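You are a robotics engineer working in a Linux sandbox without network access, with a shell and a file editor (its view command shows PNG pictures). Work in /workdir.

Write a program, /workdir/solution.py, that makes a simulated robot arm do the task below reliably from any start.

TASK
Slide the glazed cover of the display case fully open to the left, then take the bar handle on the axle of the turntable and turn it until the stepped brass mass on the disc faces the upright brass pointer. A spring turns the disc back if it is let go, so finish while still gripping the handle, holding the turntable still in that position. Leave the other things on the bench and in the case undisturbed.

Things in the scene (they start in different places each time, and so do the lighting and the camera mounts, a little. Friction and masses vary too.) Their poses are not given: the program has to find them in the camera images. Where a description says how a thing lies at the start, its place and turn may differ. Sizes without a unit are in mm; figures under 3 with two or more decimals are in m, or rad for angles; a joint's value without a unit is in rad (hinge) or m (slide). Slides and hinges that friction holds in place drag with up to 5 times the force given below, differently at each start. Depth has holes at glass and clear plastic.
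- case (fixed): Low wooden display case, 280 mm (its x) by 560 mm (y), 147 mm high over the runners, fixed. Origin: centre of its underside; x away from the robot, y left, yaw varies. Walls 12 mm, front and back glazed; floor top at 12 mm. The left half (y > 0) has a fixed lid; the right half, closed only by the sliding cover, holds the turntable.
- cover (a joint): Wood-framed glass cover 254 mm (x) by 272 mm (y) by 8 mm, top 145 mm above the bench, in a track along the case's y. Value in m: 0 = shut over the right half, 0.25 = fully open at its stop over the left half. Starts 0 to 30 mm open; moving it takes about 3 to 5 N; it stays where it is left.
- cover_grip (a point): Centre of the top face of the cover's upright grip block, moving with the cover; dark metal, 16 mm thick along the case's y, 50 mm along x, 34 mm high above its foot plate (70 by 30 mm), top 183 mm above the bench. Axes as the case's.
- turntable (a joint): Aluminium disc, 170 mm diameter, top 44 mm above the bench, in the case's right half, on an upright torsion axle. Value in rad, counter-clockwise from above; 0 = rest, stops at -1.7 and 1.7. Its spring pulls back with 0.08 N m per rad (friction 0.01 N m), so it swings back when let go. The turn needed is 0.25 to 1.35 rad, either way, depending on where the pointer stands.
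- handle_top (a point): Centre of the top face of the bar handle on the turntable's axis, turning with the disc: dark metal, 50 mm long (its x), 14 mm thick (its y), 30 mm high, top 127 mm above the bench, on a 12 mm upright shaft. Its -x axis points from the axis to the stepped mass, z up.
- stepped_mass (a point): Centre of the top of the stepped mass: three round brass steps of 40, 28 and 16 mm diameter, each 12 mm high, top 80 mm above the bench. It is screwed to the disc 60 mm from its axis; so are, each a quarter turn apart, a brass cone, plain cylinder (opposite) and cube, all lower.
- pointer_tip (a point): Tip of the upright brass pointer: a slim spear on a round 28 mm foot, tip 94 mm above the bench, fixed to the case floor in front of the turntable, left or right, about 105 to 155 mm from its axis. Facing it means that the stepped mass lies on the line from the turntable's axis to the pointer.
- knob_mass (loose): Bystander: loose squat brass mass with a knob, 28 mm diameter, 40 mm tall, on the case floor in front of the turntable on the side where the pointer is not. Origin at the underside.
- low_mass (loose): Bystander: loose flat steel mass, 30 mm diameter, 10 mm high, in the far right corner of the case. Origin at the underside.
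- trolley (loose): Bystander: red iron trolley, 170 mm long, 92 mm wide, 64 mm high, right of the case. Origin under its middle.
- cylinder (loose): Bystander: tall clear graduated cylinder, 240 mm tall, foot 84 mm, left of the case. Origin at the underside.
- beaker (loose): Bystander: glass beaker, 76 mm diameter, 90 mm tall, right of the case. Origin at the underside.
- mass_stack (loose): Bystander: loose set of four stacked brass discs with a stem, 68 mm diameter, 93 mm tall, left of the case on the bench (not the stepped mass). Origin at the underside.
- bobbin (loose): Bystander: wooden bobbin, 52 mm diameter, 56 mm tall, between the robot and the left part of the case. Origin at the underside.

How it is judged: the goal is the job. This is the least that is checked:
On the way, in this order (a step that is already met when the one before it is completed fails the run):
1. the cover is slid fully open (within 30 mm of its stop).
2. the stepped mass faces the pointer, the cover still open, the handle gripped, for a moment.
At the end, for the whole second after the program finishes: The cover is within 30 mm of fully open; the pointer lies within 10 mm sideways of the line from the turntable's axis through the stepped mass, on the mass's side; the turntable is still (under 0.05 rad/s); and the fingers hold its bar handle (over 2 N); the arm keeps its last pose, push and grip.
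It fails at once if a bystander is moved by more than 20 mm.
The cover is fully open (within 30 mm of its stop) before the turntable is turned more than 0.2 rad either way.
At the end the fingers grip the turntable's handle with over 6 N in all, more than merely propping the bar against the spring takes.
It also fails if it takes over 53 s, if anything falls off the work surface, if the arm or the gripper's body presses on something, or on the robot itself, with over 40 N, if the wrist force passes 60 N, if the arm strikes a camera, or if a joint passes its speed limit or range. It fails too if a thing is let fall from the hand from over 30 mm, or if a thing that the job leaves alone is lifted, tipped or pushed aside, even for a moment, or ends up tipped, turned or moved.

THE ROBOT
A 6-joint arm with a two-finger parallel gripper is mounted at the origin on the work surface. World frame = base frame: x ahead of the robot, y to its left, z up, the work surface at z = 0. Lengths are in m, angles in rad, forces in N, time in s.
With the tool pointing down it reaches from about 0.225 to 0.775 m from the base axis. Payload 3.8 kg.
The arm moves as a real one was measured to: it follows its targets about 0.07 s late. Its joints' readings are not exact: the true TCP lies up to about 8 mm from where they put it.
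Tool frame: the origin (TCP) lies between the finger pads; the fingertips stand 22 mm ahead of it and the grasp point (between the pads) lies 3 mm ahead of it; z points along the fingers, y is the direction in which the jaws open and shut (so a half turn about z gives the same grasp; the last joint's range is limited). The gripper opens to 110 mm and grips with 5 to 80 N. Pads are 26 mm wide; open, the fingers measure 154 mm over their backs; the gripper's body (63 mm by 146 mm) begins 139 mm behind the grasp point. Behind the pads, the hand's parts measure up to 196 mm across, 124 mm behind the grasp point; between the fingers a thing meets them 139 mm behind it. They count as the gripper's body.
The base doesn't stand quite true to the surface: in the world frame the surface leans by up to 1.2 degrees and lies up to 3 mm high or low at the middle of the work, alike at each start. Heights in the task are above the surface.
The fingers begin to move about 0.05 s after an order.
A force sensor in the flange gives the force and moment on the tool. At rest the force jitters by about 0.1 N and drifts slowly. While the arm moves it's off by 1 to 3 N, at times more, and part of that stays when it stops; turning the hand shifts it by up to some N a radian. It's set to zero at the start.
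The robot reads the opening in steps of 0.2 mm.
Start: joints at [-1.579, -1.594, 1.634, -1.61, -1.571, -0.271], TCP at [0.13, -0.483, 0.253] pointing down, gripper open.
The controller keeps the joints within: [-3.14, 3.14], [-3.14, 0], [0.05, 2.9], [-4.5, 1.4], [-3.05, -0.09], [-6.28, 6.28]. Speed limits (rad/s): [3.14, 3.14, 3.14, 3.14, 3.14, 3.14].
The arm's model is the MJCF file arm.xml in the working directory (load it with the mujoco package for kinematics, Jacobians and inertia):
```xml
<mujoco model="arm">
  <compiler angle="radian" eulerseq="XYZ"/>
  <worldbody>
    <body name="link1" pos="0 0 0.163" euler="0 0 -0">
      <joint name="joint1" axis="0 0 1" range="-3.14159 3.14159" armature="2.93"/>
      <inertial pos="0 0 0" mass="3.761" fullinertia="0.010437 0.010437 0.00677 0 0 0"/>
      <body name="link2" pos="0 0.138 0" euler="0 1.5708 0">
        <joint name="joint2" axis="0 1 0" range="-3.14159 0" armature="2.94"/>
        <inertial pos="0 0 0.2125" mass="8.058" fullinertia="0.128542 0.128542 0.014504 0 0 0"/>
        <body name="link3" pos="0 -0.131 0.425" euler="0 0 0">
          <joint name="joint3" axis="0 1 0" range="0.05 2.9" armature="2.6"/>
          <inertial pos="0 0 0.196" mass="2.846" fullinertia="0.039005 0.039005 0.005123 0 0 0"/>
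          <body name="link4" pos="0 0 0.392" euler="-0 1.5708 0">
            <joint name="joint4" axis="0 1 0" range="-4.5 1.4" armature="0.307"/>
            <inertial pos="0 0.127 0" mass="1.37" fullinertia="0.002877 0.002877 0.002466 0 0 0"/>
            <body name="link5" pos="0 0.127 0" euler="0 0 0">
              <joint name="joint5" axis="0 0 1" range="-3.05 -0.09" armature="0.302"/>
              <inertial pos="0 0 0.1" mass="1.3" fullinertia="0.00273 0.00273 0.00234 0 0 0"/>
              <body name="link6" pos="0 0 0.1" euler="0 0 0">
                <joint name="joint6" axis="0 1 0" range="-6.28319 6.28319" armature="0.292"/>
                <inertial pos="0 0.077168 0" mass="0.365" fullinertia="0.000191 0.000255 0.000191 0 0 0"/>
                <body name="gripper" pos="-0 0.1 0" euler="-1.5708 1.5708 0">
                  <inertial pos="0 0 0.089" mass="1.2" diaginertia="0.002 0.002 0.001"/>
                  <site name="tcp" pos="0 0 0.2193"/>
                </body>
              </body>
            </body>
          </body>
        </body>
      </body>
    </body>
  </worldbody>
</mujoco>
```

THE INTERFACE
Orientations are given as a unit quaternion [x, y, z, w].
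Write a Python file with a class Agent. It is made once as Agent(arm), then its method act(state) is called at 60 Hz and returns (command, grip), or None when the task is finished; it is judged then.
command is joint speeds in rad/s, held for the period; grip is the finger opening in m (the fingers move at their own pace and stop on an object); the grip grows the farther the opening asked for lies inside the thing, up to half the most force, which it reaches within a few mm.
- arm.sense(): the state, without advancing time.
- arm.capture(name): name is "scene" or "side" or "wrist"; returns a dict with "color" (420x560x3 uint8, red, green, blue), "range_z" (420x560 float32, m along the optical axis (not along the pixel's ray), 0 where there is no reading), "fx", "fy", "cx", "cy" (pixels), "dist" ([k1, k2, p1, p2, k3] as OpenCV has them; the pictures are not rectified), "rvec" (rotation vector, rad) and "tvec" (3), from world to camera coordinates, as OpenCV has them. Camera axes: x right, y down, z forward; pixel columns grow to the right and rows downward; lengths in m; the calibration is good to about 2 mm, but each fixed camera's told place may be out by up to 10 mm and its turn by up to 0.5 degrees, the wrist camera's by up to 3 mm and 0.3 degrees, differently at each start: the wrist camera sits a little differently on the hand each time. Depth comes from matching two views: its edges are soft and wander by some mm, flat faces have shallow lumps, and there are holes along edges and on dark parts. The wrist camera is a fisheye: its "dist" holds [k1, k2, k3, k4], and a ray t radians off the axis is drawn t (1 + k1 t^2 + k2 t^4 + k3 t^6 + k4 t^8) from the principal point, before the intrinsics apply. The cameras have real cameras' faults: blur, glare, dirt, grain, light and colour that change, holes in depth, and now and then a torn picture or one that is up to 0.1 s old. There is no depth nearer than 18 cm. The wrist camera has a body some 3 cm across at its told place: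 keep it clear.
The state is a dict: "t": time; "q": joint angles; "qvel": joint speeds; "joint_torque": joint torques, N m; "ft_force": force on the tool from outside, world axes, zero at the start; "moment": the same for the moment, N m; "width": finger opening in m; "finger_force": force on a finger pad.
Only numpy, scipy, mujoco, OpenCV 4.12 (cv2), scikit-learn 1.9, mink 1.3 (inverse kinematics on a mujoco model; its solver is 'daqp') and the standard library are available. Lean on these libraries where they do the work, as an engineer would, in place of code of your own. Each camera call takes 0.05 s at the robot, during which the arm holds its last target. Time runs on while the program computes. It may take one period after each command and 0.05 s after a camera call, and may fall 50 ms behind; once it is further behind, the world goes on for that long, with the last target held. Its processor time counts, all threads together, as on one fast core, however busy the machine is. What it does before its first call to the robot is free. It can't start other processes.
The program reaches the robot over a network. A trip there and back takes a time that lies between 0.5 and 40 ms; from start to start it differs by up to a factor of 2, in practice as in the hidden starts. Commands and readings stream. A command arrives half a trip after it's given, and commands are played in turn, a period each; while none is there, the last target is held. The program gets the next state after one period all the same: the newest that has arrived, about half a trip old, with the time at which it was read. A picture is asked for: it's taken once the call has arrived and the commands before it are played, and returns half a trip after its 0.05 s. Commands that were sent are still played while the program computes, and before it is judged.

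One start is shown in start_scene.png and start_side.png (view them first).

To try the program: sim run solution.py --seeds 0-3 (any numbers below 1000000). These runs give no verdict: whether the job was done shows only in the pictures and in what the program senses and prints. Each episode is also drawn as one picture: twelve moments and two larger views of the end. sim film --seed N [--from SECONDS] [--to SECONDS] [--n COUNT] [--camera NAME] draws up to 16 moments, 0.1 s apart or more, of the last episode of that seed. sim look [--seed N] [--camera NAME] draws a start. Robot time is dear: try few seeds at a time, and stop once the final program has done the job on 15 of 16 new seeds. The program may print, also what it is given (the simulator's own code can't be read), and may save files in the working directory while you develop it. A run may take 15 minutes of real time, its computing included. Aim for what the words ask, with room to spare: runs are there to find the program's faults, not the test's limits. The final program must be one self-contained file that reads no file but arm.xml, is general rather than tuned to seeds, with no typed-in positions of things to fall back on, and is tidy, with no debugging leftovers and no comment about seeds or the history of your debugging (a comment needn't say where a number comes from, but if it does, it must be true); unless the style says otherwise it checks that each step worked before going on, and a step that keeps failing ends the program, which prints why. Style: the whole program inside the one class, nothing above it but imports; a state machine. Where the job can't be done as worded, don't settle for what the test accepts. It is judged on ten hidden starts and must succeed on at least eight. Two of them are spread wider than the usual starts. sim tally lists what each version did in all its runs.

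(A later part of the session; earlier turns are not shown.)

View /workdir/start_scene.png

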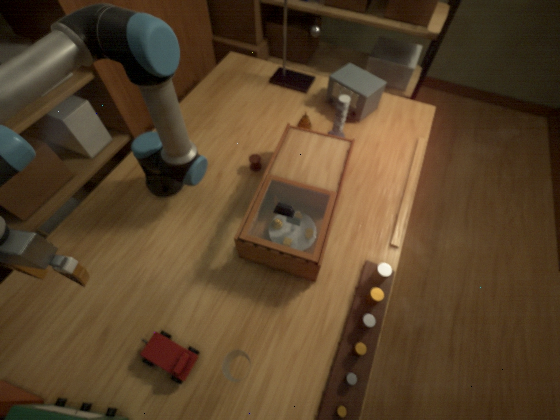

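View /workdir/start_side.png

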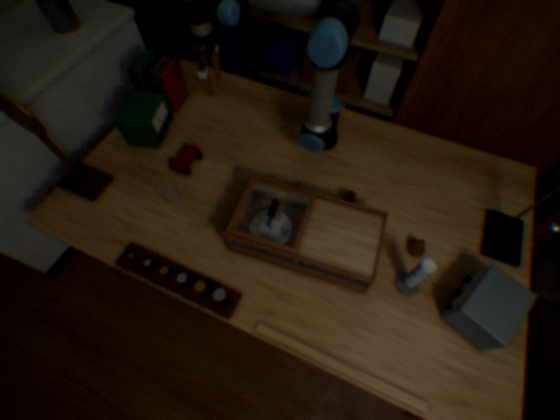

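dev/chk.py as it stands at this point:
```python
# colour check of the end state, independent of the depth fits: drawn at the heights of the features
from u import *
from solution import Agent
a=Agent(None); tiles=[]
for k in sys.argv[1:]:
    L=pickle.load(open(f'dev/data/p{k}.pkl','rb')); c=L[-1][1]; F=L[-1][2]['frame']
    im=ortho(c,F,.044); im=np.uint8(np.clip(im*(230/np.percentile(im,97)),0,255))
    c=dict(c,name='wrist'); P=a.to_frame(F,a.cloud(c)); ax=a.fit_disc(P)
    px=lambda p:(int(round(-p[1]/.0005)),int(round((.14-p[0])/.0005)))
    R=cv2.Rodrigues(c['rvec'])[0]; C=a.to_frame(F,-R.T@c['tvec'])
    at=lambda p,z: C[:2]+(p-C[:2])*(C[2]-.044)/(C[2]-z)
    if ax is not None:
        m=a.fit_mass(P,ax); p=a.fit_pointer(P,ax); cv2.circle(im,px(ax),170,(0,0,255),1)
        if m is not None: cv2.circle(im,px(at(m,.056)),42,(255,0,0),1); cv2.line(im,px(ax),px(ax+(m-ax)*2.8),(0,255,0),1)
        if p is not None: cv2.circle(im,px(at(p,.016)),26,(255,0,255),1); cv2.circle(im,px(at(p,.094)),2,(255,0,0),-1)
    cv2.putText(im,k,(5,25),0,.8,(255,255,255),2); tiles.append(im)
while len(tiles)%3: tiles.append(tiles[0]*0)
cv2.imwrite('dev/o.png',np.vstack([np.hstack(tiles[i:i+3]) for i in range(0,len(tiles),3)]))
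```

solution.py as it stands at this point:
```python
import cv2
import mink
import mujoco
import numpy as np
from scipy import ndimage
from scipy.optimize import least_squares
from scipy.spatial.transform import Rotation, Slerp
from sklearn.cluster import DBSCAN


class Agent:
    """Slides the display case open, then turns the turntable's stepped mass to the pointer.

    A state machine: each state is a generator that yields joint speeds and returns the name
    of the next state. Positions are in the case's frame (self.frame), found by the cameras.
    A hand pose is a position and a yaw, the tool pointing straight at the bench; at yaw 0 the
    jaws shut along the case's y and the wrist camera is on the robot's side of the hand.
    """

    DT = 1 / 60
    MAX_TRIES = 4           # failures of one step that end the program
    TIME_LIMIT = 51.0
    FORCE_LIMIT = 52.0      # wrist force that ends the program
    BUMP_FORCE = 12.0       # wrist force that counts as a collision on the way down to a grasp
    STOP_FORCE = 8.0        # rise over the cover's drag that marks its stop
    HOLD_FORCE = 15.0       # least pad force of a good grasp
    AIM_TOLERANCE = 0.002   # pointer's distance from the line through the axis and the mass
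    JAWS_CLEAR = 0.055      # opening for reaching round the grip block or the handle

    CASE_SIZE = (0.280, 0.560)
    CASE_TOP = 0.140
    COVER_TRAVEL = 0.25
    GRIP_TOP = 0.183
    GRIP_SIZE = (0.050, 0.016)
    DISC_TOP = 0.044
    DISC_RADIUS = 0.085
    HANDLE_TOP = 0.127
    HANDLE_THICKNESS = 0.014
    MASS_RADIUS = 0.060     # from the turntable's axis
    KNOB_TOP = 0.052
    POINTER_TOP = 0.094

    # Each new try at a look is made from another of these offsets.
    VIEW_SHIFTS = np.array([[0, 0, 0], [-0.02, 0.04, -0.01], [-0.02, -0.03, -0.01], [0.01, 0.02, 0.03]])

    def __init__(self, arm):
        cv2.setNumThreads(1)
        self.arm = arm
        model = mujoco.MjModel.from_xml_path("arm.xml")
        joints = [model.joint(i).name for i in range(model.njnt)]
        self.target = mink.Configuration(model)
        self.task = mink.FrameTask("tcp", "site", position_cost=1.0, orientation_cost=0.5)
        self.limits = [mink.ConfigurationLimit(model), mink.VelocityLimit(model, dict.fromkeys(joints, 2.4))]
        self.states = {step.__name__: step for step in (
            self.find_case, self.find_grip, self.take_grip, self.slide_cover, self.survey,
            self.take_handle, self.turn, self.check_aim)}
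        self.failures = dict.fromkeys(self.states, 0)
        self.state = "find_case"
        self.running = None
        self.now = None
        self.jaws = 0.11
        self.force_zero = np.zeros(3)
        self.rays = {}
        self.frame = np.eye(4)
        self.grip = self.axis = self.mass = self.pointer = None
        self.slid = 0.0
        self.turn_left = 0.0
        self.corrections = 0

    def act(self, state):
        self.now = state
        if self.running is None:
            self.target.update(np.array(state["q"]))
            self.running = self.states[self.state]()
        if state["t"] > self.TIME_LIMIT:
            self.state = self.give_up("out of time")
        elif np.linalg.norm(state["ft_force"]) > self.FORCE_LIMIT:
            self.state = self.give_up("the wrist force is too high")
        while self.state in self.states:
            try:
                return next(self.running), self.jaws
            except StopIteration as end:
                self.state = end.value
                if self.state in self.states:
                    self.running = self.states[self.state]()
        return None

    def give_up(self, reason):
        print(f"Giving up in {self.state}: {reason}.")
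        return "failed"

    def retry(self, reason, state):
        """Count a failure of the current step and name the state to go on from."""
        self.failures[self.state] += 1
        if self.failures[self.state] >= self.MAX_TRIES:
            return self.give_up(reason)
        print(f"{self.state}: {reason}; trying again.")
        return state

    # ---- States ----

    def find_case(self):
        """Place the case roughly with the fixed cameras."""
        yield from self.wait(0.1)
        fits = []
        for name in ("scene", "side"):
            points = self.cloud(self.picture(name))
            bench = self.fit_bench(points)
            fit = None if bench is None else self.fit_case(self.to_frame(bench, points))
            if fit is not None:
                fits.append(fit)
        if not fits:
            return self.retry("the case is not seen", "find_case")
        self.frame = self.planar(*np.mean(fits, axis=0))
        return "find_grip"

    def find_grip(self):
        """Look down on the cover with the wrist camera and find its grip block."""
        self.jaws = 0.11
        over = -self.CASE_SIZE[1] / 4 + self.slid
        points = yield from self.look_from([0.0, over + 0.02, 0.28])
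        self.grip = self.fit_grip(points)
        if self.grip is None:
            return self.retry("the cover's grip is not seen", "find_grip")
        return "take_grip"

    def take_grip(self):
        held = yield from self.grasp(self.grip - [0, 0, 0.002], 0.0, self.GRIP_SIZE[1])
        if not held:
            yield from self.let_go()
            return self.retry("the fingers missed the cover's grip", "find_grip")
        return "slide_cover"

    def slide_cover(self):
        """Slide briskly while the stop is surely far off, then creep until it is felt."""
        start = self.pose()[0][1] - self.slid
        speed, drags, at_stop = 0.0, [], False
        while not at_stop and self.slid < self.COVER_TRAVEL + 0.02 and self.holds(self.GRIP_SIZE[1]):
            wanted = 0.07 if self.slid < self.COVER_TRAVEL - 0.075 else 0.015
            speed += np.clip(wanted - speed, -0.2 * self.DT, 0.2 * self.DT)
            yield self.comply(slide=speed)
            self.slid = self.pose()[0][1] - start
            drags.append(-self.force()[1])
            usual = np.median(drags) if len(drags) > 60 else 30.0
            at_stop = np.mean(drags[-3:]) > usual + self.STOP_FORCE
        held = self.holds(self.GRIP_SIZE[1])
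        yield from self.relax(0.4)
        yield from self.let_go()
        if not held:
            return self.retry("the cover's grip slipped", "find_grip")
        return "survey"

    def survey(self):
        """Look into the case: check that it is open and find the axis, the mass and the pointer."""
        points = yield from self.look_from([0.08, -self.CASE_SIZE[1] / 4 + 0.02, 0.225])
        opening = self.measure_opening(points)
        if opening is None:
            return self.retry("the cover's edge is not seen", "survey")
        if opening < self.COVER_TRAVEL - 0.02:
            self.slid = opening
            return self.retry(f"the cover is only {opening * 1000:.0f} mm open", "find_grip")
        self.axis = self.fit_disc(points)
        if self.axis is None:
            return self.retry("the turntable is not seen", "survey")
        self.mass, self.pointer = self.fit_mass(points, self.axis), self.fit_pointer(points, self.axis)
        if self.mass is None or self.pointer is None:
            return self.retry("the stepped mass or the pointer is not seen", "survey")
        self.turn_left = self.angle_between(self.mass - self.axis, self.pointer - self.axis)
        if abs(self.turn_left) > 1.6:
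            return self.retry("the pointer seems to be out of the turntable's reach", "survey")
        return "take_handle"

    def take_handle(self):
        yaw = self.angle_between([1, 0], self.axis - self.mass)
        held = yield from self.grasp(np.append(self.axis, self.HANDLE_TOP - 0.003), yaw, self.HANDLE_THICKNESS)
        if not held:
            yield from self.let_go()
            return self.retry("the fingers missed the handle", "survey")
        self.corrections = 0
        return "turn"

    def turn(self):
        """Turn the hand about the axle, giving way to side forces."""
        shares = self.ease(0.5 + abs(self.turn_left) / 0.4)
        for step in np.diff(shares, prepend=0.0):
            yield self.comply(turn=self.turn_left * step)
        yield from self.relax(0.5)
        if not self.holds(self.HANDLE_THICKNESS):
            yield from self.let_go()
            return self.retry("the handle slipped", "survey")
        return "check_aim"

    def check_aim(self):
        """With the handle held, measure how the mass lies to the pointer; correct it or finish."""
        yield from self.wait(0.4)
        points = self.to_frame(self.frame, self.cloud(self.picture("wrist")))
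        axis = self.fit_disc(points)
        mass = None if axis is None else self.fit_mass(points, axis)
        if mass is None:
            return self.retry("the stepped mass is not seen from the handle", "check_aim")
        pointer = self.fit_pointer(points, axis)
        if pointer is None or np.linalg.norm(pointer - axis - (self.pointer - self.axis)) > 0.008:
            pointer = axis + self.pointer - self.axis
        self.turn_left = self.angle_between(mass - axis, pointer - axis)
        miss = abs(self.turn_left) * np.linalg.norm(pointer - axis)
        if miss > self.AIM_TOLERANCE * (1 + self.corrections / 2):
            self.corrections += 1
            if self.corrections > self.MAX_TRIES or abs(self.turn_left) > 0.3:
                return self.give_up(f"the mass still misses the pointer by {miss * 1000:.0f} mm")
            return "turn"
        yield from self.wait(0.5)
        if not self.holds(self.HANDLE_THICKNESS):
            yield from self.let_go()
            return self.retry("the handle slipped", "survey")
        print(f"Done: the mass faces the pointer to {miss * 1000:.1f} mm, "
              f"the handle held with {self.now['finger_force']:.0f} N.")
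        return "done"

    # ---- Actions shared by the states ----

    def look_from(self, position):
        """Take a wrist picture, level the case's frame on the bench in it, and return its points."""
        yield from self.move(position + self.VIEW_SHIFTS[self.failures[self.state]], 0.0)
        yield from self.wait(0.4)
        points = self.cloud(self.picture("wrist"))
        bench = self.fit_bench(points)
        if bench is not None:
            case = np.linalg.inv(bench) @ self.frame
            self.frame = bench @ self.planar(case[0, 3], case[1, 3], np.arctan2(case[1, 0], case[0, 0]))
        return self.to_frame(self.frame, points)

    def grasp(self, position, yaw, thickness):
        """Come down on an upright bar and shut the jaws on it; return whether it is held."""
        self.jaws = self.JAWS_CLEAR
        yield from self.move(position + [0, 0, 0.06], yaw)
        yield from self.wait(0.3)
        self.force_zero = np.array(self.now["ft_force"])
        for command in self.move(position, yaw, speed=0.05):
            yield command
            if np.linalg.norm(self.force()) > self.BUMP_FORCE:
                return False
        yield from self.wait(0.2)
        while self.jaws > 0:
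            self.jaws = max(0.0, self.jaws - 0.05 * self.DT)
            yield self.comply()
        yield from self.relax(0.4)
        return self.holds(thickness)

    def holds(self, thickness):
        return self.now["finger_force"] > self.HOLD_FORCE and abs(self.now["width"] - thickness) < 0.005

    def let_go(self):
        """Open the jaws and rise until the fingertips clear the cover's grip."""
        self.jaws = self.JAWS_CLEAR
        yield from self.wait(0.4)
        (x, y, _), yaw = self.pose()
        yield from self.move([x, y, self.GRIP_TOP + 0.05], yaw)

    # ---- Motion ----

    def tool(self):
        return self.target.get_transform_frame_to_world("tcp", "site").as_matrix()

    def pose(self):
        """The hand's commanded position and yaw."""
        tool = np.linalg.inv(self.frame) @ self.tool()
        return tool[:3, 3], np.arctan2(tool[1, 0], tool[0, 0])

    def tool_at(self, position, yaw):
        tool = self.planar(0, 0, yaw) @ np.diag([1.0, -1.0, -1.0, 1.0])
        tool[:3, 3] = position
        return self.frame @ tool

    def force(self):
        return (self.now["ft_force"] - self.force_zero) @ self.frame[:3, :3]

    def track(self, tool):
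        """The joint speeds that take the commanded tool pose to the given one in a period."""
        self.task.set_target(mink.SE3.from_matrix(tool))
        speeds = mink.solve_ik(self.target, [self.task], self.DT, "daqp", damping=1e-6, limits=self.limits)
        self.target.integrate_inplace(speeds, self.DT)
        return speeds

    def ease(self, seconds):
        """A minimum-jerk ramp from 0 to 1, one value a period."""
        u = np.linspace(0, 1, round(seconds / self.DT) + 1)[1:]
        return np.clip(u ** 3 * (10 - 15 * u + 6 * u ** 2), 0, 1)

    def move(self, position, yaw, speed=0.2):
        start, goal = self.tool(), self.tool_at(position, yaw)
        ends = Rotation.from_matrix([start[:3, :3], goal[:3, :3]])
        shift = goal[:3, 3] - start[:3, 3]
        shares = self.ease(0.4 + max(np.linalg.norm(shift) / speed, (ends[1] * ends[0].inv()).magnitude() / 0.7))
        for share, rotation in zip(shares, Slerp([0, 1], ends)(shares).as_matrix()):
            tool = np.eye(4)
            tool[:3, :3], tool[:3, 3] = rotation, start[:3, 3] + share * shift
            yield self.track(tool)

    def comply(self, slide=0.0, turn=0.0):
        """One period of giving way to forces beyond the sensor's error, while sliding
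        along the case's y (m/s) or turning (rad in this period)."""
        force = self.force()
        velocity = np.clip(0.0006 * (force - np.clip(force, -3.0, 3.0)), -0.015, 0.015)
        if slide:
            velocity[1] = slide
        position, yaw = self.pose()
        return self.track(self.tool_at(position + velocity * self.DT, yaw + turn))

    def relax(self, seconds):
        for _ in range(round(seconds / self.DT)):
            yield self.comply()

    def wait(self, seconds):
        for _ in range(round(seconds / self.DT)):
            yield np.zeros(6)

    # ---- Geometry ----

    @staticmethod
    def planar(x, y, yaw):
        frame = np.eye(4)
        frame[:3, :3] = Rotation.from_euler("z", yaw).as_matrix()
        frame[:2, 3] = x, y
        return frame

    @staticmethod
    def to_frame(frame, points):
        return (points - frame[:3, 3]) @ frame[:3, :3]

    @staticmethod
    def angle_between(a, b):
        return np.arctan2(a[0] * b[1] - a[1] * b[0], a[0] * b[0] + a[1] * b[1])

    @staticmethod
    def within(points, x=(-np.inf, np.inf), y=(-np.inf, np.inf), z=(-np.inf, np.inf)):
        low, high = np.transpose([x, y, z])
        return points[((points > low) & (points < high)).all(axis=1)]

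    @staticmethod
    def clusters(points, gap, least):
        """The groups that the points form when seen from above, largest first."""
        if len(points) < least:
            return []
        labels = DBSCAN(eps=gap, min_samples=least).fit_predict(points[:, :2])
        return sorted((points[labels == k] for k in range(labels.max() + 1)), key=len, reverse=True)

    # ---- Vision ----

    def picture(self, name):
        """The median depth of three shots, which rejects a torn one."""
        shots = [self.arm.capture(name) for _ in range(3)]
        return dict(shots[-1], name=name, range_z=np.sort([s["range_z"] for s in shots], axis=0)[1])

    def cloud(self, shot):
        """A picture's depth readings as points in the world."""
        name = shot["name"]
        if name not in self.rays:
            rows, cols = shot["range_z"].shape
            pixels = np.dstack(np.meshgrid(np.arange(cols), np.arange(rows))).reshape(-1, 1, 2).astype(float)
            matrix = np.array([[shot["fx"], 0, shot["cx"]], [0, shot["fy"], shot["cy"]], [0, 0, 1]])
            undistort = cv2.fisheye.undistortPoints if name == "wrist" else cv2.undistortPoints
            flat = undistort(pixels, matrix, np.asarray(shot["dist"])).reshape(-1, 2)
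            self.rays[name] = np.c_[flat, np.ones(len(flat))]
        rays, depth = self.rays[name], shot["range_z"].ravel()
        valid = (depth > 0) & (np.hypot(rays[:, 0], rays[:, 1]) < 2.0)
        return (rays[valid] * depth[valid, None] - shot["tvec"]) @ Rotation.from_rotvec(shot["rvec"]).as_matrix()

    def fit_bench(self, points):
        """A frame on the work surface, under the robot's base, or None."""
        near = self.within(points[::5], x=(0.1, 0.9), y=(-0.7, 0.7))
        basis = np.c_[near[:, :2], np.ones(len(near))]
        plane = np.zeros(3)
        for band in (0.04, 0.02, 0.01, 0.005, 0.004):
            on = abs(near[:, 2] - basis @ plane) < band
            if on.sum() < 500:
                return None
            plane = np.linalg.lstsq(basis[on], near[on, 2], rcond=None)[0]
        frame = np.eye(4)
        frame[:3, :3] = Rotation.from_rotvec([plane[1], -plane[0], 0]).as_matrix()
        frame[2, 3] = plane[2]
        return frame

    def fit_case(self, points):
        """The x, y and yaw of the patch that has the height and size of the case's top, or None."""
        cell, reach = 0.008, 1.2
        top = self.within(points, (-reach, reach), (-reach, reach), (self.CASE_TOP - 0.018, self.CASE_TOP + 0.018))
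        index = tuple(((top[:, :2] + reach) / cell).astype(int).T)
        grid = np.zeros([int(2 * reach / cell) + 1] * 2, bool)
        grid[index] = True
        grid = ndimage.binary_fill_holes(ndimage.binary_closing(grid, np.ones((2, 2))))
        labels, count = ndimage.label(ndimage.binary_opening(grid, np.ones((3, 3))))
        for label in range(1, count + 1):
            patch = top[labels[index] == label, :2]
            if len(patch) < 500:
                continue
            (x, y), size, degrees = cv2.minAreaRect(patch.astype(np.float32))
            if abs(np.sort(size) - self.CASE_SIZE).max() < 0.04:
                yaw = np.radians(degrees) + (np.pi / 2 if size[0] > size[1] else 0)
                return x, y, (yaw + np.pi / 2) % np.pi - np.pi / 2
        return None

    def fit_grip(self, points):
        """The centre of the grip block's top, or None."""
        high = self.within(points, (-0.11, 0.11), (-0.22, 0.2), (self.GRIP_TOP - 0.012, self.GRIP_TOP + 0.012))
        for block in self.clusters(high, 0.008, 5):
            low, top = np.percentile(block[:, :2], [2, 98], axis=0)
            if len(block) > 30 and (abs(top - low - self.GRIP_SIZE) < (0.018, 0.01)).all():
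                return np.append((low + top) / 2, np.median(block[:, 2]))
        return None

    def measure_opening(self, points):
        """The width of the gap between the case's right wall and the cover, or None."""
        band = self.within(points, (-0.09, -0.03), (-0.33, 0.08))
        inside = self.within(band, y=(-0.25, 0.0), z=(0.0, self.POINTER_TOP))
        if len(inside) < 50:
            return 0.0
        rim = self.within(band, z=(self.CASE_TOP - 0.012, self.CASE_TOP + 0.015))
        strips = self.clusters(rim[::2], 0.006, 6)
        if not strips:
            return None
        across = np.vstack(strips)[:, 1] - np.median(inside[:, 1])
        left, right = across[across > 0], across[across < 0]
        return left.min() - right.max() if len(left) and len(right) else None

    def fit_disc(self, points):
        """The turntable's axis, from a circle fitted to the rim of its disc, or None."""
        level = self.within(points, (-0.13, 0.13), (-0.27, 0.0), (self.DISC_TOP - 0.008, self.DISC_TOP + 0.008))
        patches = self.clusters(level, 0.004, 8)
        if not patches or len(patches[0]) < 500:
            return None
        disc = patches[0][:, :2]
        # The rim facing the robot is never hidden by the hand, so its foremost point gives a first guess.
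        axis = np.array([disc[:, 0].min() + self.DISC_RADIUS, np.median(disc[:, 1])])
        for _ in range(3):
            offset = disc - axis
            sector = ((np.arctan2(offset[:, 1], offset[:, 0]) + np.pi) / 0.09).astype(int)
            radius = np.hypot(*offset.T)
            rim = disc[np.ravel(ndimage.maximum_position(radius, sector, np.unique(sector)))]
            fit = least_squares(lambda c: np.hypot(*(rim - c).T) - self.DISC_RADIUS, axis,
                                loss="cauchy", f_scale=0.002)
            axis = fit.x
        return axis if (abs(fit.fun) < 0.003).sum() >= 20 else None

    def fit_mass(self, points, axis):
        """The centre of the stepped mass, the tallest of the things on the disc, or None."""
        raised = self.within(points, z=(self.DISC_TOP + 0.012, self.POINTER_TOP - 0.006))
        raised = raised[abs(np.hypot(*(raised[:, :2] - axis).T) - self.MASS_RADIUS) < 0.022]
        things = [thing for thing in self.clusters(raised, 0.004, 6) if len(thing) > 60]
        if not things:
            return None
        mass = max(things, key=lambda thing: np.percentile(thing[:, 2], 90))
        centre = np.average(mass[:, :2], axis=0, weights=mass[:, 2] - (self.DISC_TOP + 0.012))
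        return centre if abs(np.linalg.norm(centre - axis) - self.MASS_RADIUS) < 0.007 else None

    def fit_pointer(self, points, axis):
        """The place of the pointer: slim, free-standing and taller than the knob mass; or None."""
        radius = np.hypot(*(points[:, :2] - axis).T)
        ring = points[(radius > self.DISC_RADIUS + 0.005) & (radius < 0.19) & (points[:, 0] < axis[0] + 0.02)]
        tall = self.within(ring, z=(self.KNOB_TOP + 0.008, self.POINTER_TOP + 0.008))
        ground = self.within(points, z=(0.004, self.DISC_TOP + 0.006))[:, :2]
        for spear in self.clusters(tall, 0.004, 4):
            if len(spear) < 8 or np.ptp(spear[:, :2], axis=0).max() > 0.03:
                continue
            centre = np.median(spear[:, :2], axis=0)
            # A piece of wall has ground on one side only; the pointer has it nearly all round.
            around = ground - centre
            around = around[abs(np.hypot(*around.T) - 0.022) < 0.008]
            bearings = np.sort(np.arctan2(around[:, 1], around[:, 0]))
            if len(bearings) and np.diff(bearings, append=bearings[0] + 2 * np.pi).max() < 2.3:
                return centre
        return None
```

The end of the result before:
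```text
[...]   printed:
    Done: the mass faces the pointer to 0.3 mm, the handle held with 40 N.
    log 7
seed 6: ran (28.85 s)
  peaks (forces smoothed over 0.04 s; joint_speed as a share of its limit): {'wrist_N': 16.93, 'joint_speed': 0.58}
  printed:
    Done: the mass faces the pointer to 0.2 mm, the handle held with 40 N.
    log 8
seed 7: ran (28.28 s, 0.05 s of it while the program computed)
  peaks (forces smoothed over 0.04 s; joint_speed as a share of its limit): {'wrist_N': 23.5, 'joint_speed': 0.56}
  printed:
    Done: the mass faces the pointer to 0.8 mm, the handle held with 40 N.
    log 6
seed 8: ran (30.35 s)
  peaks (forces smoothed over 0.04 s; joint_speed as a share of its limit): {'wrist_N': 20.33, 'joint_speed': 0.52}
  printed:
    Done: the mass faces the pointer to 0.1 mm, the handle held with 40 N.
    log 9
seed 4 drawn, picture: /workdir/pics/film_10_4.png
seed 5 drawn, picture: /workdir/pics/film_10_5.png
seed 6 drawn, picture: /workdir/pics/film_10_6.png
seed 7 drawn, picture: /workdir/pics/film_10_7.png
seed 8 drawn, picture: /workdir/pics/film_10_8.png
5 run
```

```bash
cd /workdir; python dev/mg.py 5 6 7 8 9; python dev/chk.py 5 6 7 8 9
```

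View /workdir/dev/o.png

```text
== log 5
   scene [ 523.1   91.9 -100.4]   side [529.6  84.6 -97.5]
   grip [  -3.7 -127.8  181.1] [(305, [48.0, 16.0])]
   survey open 241.44779585812515 ax [  36.3 -140.6] discz 43.9 m [-57.8  13. ] p [-92.5  93.3] knobtop 51.0
       tall [(597, [-54.0, -126.0, 82.0], 162, 3.1), (37, [-92.0, 93.0, 72.0], 12, 0.4)]
   check_aim open None ax [  35.1 -142.1] discz 43.1 m [-43.4  43. ] p [-93.7  93.8] knobtop 51.0
       tall [(824, [-99.0, -124.0, 83.0], 89, 3.0), (70, [-94.0, 94.0, 73.0], 13, 0.2)]
   slide 247 drag 9.0 max|f| [ 3.6 22.6  5.6] descent max 2.2 end qvel 0.0044 q3 min 1.48
== log 6
   scene [572.2 200.6 -74.5]   side [579.2 198.4 -64.3]
   grip [  -5.5 -119.8  182.5] [(285, [47.0, 15.0])]
   survey open 243.03951151628067 ax [  29.  -139.6] discz 44.1 m [-58.1 -13.5] p [ -92.1 -100.1] knobtop 52.0
       tall [(560, [-56.0, -132.0, 82.0], 155, 3.0), (41, [-92.0, -100.0, 77.0], 13, 0.6)]
   check_aim open None ax [  29.  -137.7] discz 44.5 m [-40.5 -45. ] p [ -92.6 -101.7] knobtop 52.0
       tall [(923, [-56.0, -133.0, 84.0], 155, 3.0), (153, [-65.0, 129.0, 76.0], 27, 3.6), (78, [-93.0, -102.0, 75.0], 12, 0.4)]
   slide 235 drag 12.8 max|f| [ 5.1 24.9  6.1] descent max 2.5 end qvel 0.0031 q3 min 1.27
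== log 7
   scene [525.8  48.5 -42.6]   side [526.1  50.  -46.6]
   grip [  -9.2 -126.7  182.8] [(232, [42.0, 16.0])]
   survey open 242.2080526912253 ax [  18.6 -138.2] discz 43.8 m [-55.9  19.6] p [-90.8  99.5] knobtop 52.0
       tall [(588, [-60.0, -126.0, 83.0], 164, 2.9), (39, [-91.0, 100.0, 72.0], 16, 0.3), (11, [-18.0, 137.0, 62.0], 14, 3.0), (10, [-1.0, 137.0, 63.0], 12, 2.9), (8, [-45.0, 137.0, 62.0], 11, 3.0)]
   check_aim open None ax [  19.5 -138. ] discz 44.1 m [-41.5  44.1] p [-93.1  99.3] knobtop 52.0
       tall [(730, [-104.0, -125.0, 83.0], 77, 3.0), (87, [-93.0, 99.0, 75.0], 14, 0.5)]
   slide 249 drag 12.3 max|f| [ 4.3 24.   4.5] descent max 1.9 end qvel 0.0028 q3 min 1.45
== log 8
   scene [526.4 114.1 -32. ]   side [527.9 111.  -33.7]
   grip [ -11.  -131.9  181.5] [(311, [48.0, 16.0])]
   survey open 242.434208334393 ax [  33.3 -147.8] discz 44.1 m [-58.9   6.8] p [-97.1 -98.9] knobtop 51.0
       tall [(605, [-59.0, -129.0, 82.0], 159, 3.1), (38, [-97.0, -99.0, 75.0], 12, 0.4)]
   check_aim open None ax [  32.2 -145.5] discz 43.4 m [-42.1 -44.1] p [ -96.2 -100.6] knobtop 51.0
       tall [(875, [-57.0, -130.0, 83.0], 157, 3.1), (120, [-60.0, 132.0, 74.0], 22, 3.7), (82, [-96.0, -101.0, 74.0], 14, 0.9)]
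   slide 240 drag 5.4 max|f| [ 4.5 17.6  5. ] descent max 2.5 end qvel 0.0029 q3 min 1.45
== log 9
   scene [615.6 245.   71.4]   side [601.4 235.   63.9]
   grip [ -11.8 -127.9  182.9] [(280, [46.0, 16.0])]
   survey open 242.7491394076069 ax [  31.5 -136.3] discz 43.8 m [-59.5   5.9] p [-102.1  -94.7] knobtop 52.0
       tall [(567, [-58.0, -126.0, 84.0], 162, 3.0), (47, [-102.0, -95.0, 73.0], 13, 0.6), (43, [2.0, 137.0, 64.0], 40, 3.1), (14, [-92.0, 138.0, 63.0], 17, 3.0), (6, [-41.0, 138.0, 63.0], 8, 3.1)]
   check_aim open None ax [  31.4 -134.4] discz 44.2 m [-44.4 -41.5] p [-102.2  -95.6] knobtop 52.0
       tall [(890, [-57.0, -127.0, 83.0], 161, 3.0), (161, [-54.0, 135.0, 75.0], 29, 3.6), (90, [-102.0, -96.0, 74.0], 14, 0.7)]
   slide 252 drag 8.6 max|f| [ 5.6 20.3  5.4] descent max 2.1 end qvel 0.0026 q3 min 1.1
```

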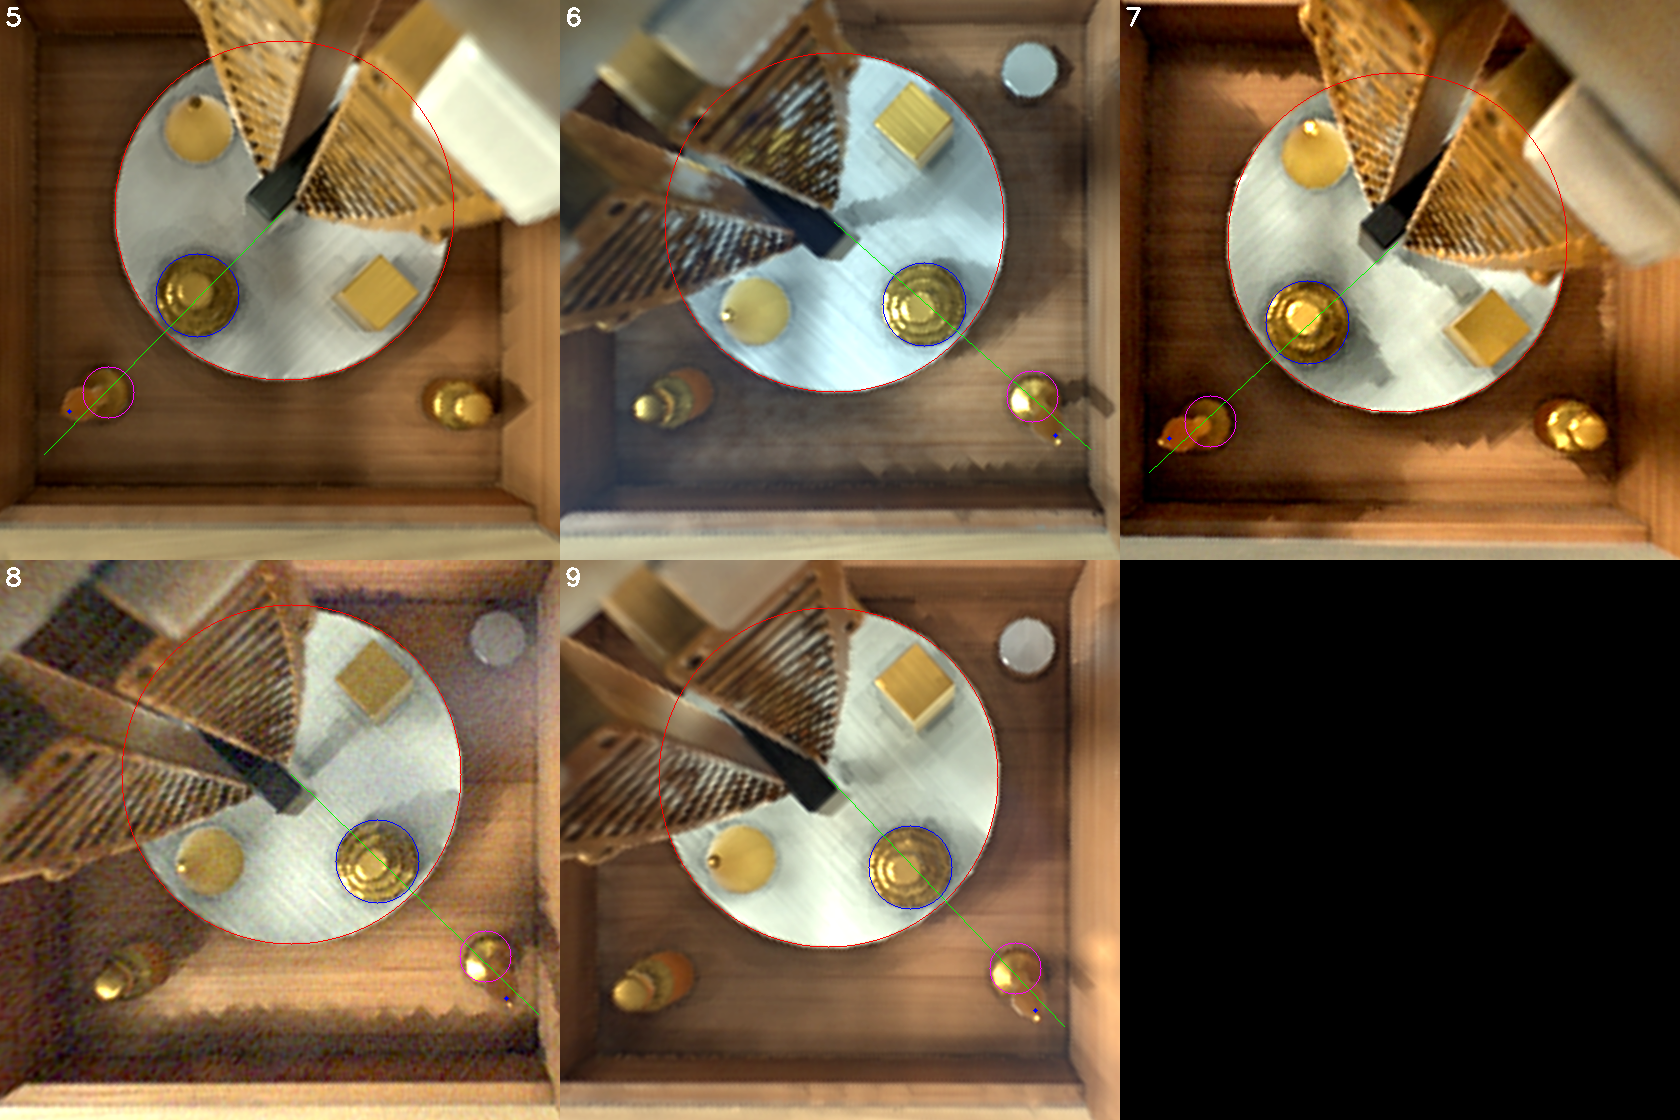

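```bash
cd /workdir; sed -i 's/2 \* np.pi).max() < 2.3:/2 * np.pi).max() < 2.0:/; s/position + \[0, 0, 0.06\], yaw/position + [0, 0, 0.042], yaw/; s/self.move(position, yaw, speed=0.05)/self.move(position, yaw, speed=0.025)/' solution.py
cat solution.py > dev/faultA.py; cat >> dev/faultA.py <<'E'

_B=Agent
class Agent(_B):
    # a false early stop of the cover, then a first turn that is 0.1 rad short
    def force(s):
        f=super().force()
        if s.state=='slide_cover' and not s.failures['survey'] and .12<s.slid<.125: f=f+[0,-12,0]
        return f
    def take_handle(s):
        s.turn_left*=1-.1/abs(s.turn_left)
        return (yield from super().take_handle())
    def check_aim(s):
        r=yield from super().check_aim(); print('aim',s.turn_left,s.now['t']); return r
E
cat solution.py > dev/faultB.py; cat >> dev/faultB.py <<'E'

_B=Agent
class Agent(_B):
    # the first handle grasp lands a fingertip on the bar; the first pointer search finds nothing
    n=0
    def fit_pointer(s,*a):
        s.n+=1
        return None if s.n==1 else super().fit_pointer(*a)
    def take_handle(s):
        if not s.failures['take_handle']:
            d=np.array([0,.03]); s.axis=s.axis+d; s.mass=s.mass+d
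        return (yield from super().take_handle())
E
sim run dev/faultA.py --seeds 9; sim run dev/faultB.py --seeds 10
```

```text
seed 9: ran (40.48 s)
  peaks (forces smoothed over 0.04 s; joint_speed as a share of its limit): {'wrist_N': 16.13, 'joint_speed': 0.55}
  printed:
    survey: the cover is only 123 mm open; trying again.
    aim 0.10584116875167454 36.7083
    Done: the mass faces the pointer to 0.1 mm, the handle held with 40 N.
    aim 0.0007859139427795228 39.1833
seed 9 drawn, picture: /workdir/pics/film_11_9.png
1 run
seed 10: ran (36.72 s)
  peaks (forces smoothed over 0.04 s; joint_speed as a share of its limit): {'wrist_N': 24.02, 'joint_speed': 0.58}
  printed:
    survey: the stepped mass or the pointer is not seen; trying again.
    take_handle: the fingers missed the handle; trying again.
    Done: the mass faces the pointer to 0.3 mm, the handle held with 40 N.
seed 10 drawn, picture: /workdir/pics/film_12_10.png
1 run
```

```bash
cd /workdir; sim run solution.py --seeds 100-107
```

```text
seed 100: ran (29.92 s)
  peaks (forces smoothed over 0.04 s; joint_speed as a share of its limit): {'wrist_N': 15.74, 'joint_speed': 0.59}
  printed:
    Done: the mass faces the pointer to 0.8 mm, the handle held with 40 N.
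seed 101: ran (29.83 s)
  peaks (forces smoothed over 0.04 s; joint_speed as a share of its limit): {'wrist_N': 17.32, 'joint_speed': 0.56}
  printed:
    Done: the mass faces the pointer to 0.7 mm, the handle held with 40 N.
seed 102: ran (30.33 s)
  peaks (forces smoothed over 0.04 s; joint_speed as a share of its limit): {'wrist_N': 20.44, 'joint_speed': 0.57}
  printed:
    Done: the mass faces the pointer to 0.9 mm, the handle held with 40 N.
seed 103: ran (29.62 s)
  peaks (forces smoothed over 0.04 s; joint_speed as a share of its limit): {'wrist_N': 19.54, 'joint_speed': 0.55}
  printed:
    Done: the mass faces the pointer to 1.7 mm, the handle held with 40 N.
seed 104: ran (28.87 s)
  peaks (forces smoothed over 0.04 s; joint_speed as a share of its limit): {'wrist_N': 17.29, 'joint_speed': 0.59}
  printed:
    Done: the mass faces the pointer to 0.5 mm, the handle held with 40 N.
seed 105: ran (29.12 s)
  peaks (forces smoothed over 0.04 s; joint_speed as a share of its limit): {'wrist_N': 16.55, 'joint_speed': 0.55}
  printed:
    Done: the mass faces the pointer to 1.1 mm, the handle held with 40 N.
seed 106: ran (30.21 s)
  peaks (forces smoothed over 0.04 s; joint_speed as a share of its limit): {'wrist_N': 15.23, 'joint_speed': 0.56}
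  printed:
    Done: the mass faces the pointer to 0.7 mm, the handle held with 40 N.
seed 107: ran (30.76 s)
  peaks (forces smoothed over 0.04 s; joint_speed as a share of its limit): {'wrist_N': 17.12, 'joint_speed': 0.53}
  printed:
    Done: the mass faces the pointer to 1.3 mm, the handle held with 40 N.
seed 100 drawn, picture: /workdir/pics/film_20_100.png
seed 101 drawn, picture: /workdir/pics/film_20_101.png
seed 102 drawn, picture: /workdir/pics/film_20_102.png
seed 103 drawn, picture: /workdir/pics/film_20_103.png
seed 104 drawn, picture: /workdir/pics/film_20_104.png
seed 105 drawn, picture: /workdir/pics/film_20_105.png
seed 106 drawn, picture: /workdir/pics/film_20_106.png
seed 107 drawn, picture: /workdir/pics/film_20_107.png
8 run
```

```bash
cd /workdir; sim run solution.py --seeds 108-115; cat > dev/ends.py <<'E'
import cv2,glob,numpy as np,sys
T=[]
for s in range(int(sys.argv[1]),int(sys.argv[1])+8):
    im=cv2.imread(glob.glob(f'pics/film_*_{s}.png')[0])
    w=cv2.resize(im[790:970,210:410],(333,300),interpolation=cv2.INTER_CUBIC); t=np.hstack([cv2.resize(im[0:225,0:300],(300,300*3//4)),cv2.resize(im[450:675,900:1200],(300,225))])
    t=np.hstack([cv2.resize(t,(640,240)),cv2.resize(w,(266,240))]); cv2.putText(t,str(s),(650,25),0,.7,(255,255,255),2); T.append(t)
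cv2.imwrite(sys.argv[2],np.vstack([np.hstack(T[i:i+2]) for i in range(0,8,2)]))
E
python dev/ends.py 100 dev/o1.png; python dev/ends.py 108 dev/o.png
```

View /workdir/dev/o1.png

View /workdir/dev/o.png

```text
seed 108: ran (30.95 s)
  peaks (forces smoothed over 0.04 s; joint_speed as a share of its limit): {'wrist_N': 22.32, 'joint_speed': 0.58}
  printed:
    Done: the mass faces the pointer to 0.0 mm, the handle held with 40 N.
seed 109: ran (29.84 s)
  peaks (forces smoothed over 0.04 s; joint_speed as a share of its limit): {'wrist_N': 20.5, 'joint_speed': 0.59}
  printed:
    Done: the mass faces the pointer to 1.5 mm, the handle held with 40 N.
seed 110: ran (29.77 s)
  peaks (forces smoothed over 0.04 s; joint_speed as a share of its limit): {'wrist_N': 17.59, 'joint_speed': 0.57}
  printed:
    Done: the mass faces the pointer to 0.4 mm, the handle held with 40 N.
seed 111: ran (30.84 s)
  peaks (forces smoothed over 0.04 s; joint_speed as a share of its limit): {'wrist_N': 15.16, 'joint_speed': 0.55}
  printed:
    Done: the mass faces the pointer to 1.6 mm, the handle held with 40 N.
seed 112: ran (28.98 s)
  peaks (forces smoothed over 0.04 s; joint_speed as a share of its limit): {'wrist_N': 19.3, 'joint_speed': 0.56}
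  printed:
    Done: the mass faces the pointer to 2.0 mm, the handle held with 40 N.
seed 113: ran (29.98 s)
  peaks (forces smoothed over 0.04 s; joint_speed as a share of its limit): {'wrist_N': 16.48, 'joint_speed': 0.56}
  printed:
    Done: the mass faces the pointer to 0.3 mm, the handle held with 40 N.
seed 114: ran (31.32 s)
  peaks (forces smoothed over 0.04 s; joint_speed as a share of its limit): {'wrist_N': 19.3, 'joint_speed': 0.54}
  printed:
    Done: the mass faces the pointer to 0.2 mm, the handle held with 40 N.
seed 115: ran (29.82 s)
  peaks (forces smoothed over 0.04 s; joint_speed as a share of its limit): {'wrist_N': 22.82, 'joint_speed': 0.57}
  printed:
    Done: the mass faces the pointer to 1.3 mm, the handle held with 40 N.
seed 108 drawn, picture: /workdir/pics/film_28_108.png
seed 109 drawn, picture: /workdir/pics/film_28_109.png
seed 110 drawn, picture: /workdir/pics/film_28_110.png
seed 111 drawn, picture: /workdir/pics/film_28_111.png
seed 112 drawn, picture: /workdir/pics/film_28_112.png
seed 113 drawn, picture: /workdir/pics/film_28_113.png
seed 114 drawn, picture: /workdir/pics/film_28_114.png
seed 115 drawn, picture: /workdir/pics/film_28_115.png
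8 run
```

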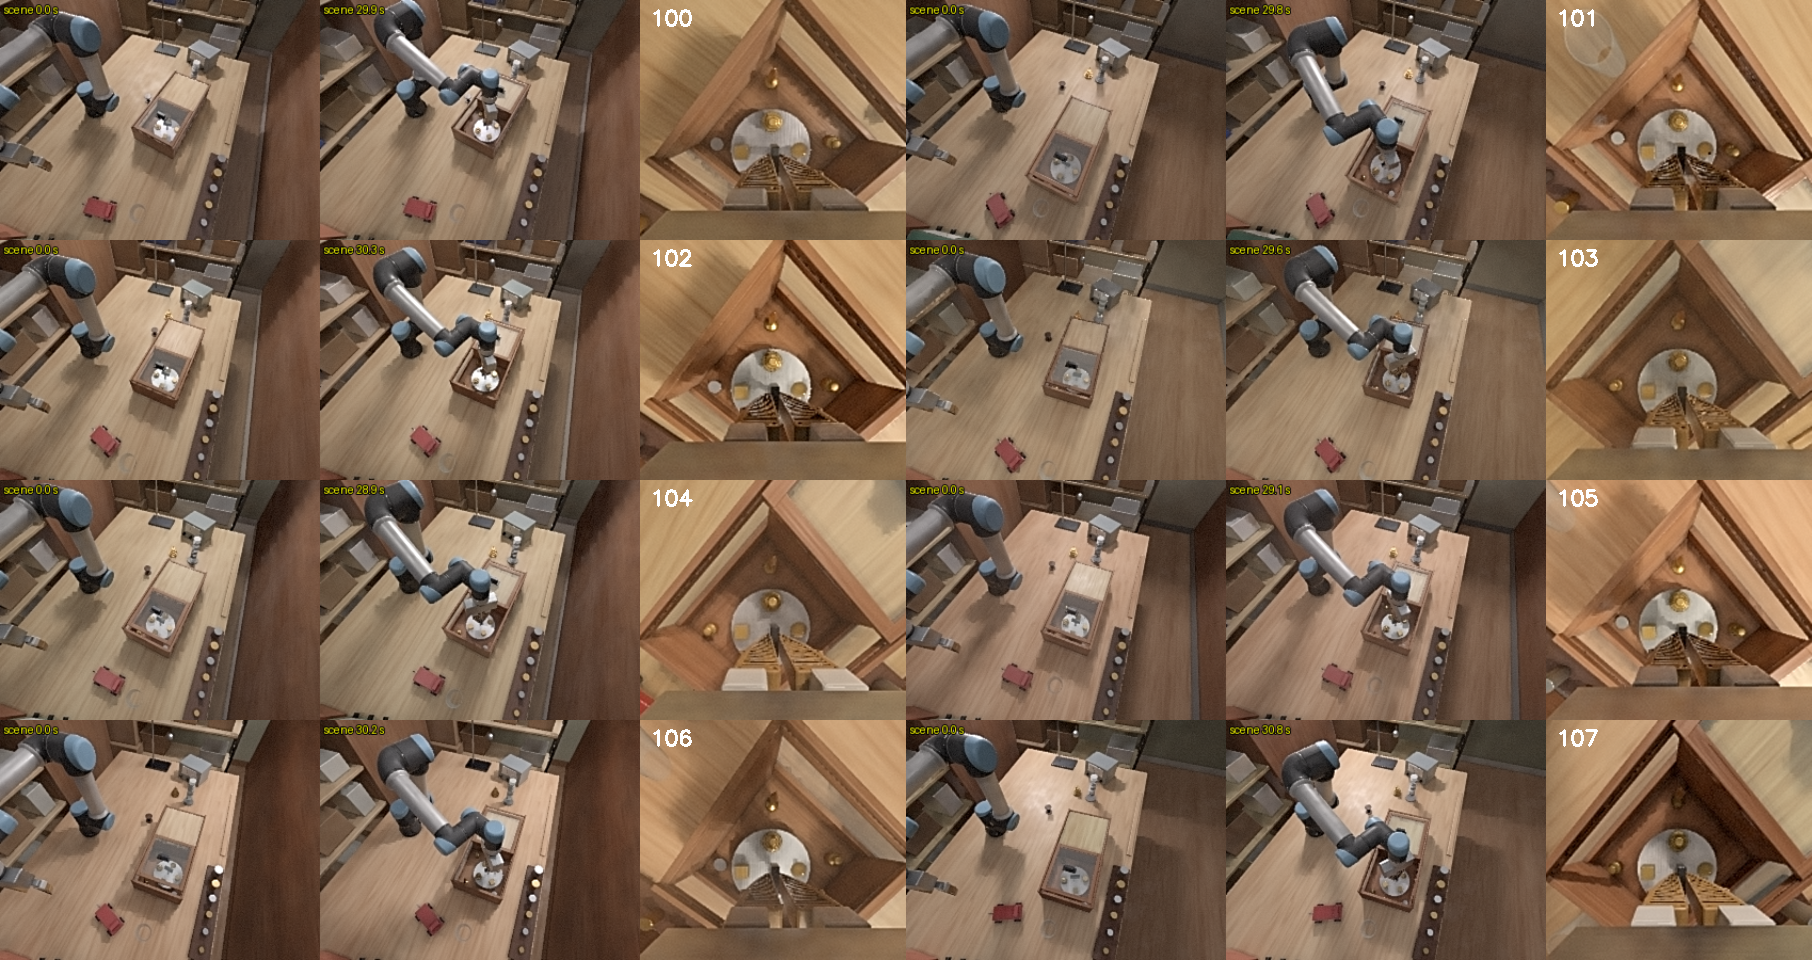

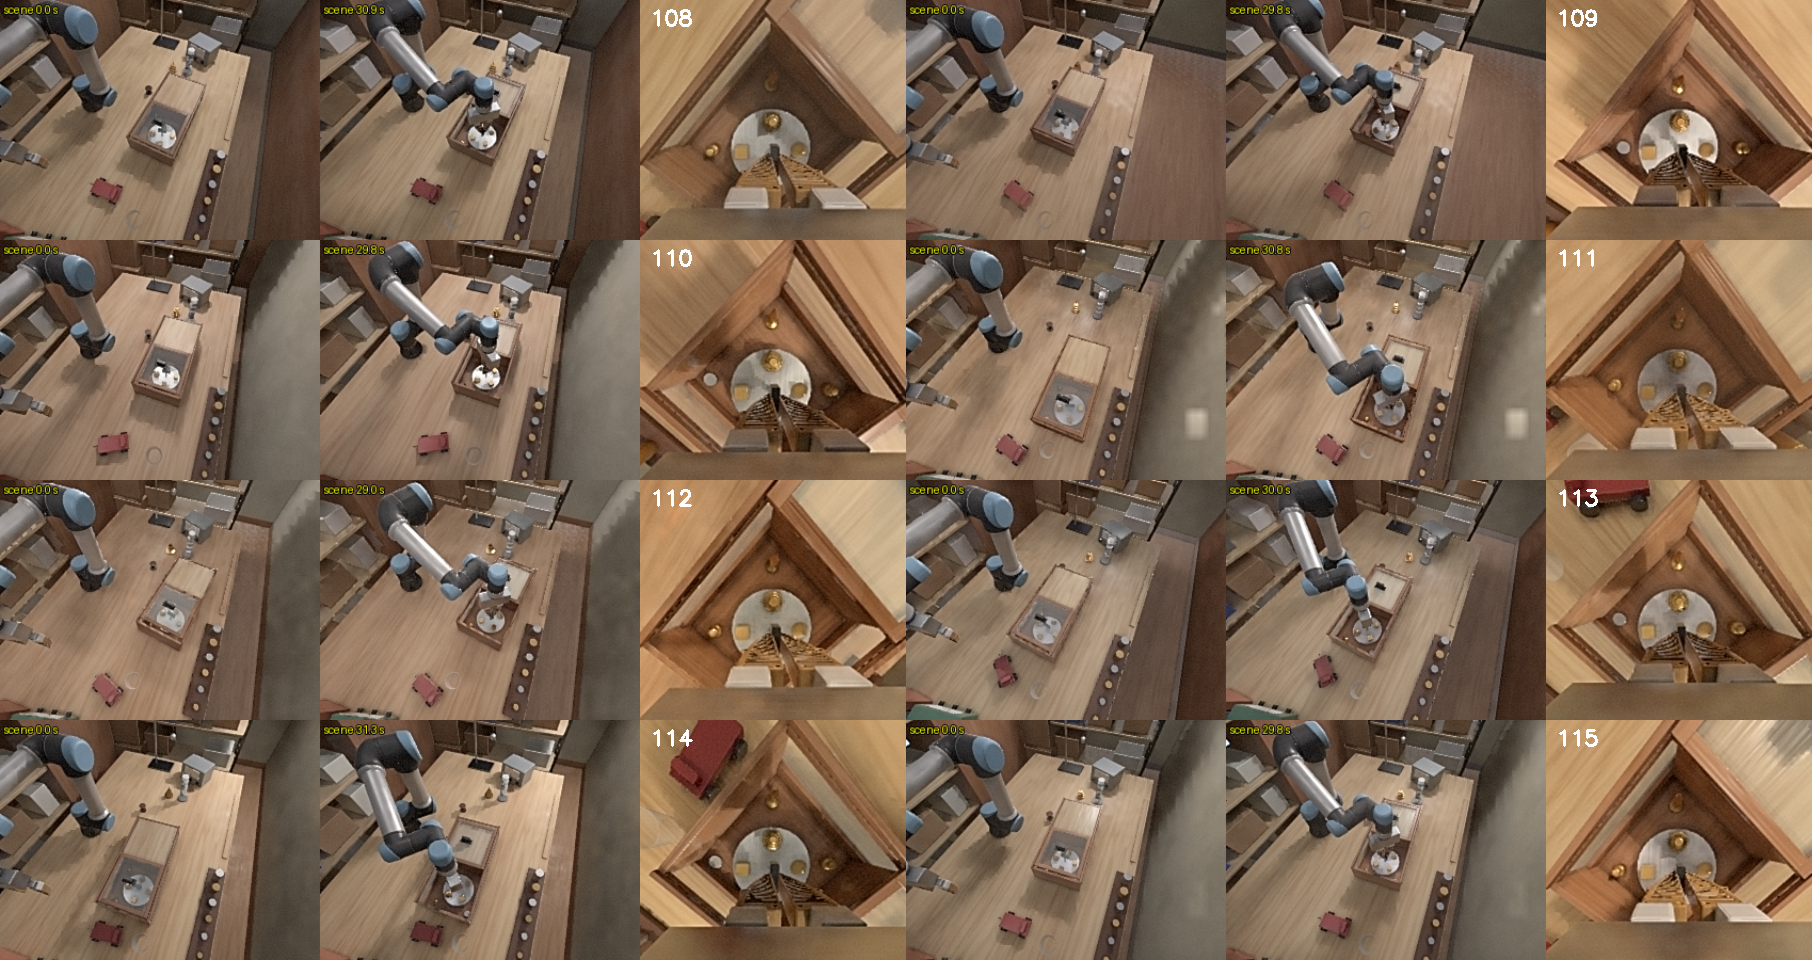

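```bash
cd /workdir; sim tally; grep -n "print\|DBG\|seed\|open(" solution.py; head -12 solution.py; wc -l solution.py
```

```text
version 1, dev/probe.py: 1 runs, on seeds 0; peak wrist force 2 N, highest fall 0 mm, largest shift of a thing to be left alone 0 mm
version 2, dev/logged.py: 1 runs, on seeds 0; peak wrist force 21 N, highest fall 0 mm, largest shift of a thing to be left alone 0 mm
version 3, dev/logged.py: 3 runs, on seeds 1-3; peak wrist force 23 N, highest fall 0 mm, largest shift of a thing to be left alone 0 mm
version 4, dev/logged.py: 5 runs, on seeds 4-8; peak wrist force 24 N, highest fall 0 mm, largest shift of a thing to be left alone 0 mm
version 5, dev/faultA.py: 1 runs, on seeds 9; peak wrist force 16 N, highest fall 0 mm, largest shift of a thing to be left alone 0 mm
version 6, dev/faultB.py: 1 runs, on seeds 10; peak wrist force 24 N, highest fall 0 mm, largest shift of a thing to be left alone 0 mm
version 7, solution.py as it stands: 16 runs, on seeds 100-115; peak wrist force 23 N, highest fall 0 mm, largest shift of a thing to be left alone 0 mm
89:        print(f"Giving up in {self.state}: {reason}.")
97:        print(f"{self.state}: {reason}; trying again.")
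215:        print(f"Done: the mass faces the pointer to {miss * 1000:.1f} mm, "
import cv2
import mink
import mujoco
import numpy as np
from scipy import ndimage
from scipy.optimize import least_squares
from scipy.spatial.transform import Rotation, Slerp
from sklearn.cluster import DBSCAN


class Agent:
    """Slides the display case open, then turns the turntable's stepped mass to the pointer.
471 solution.py
```

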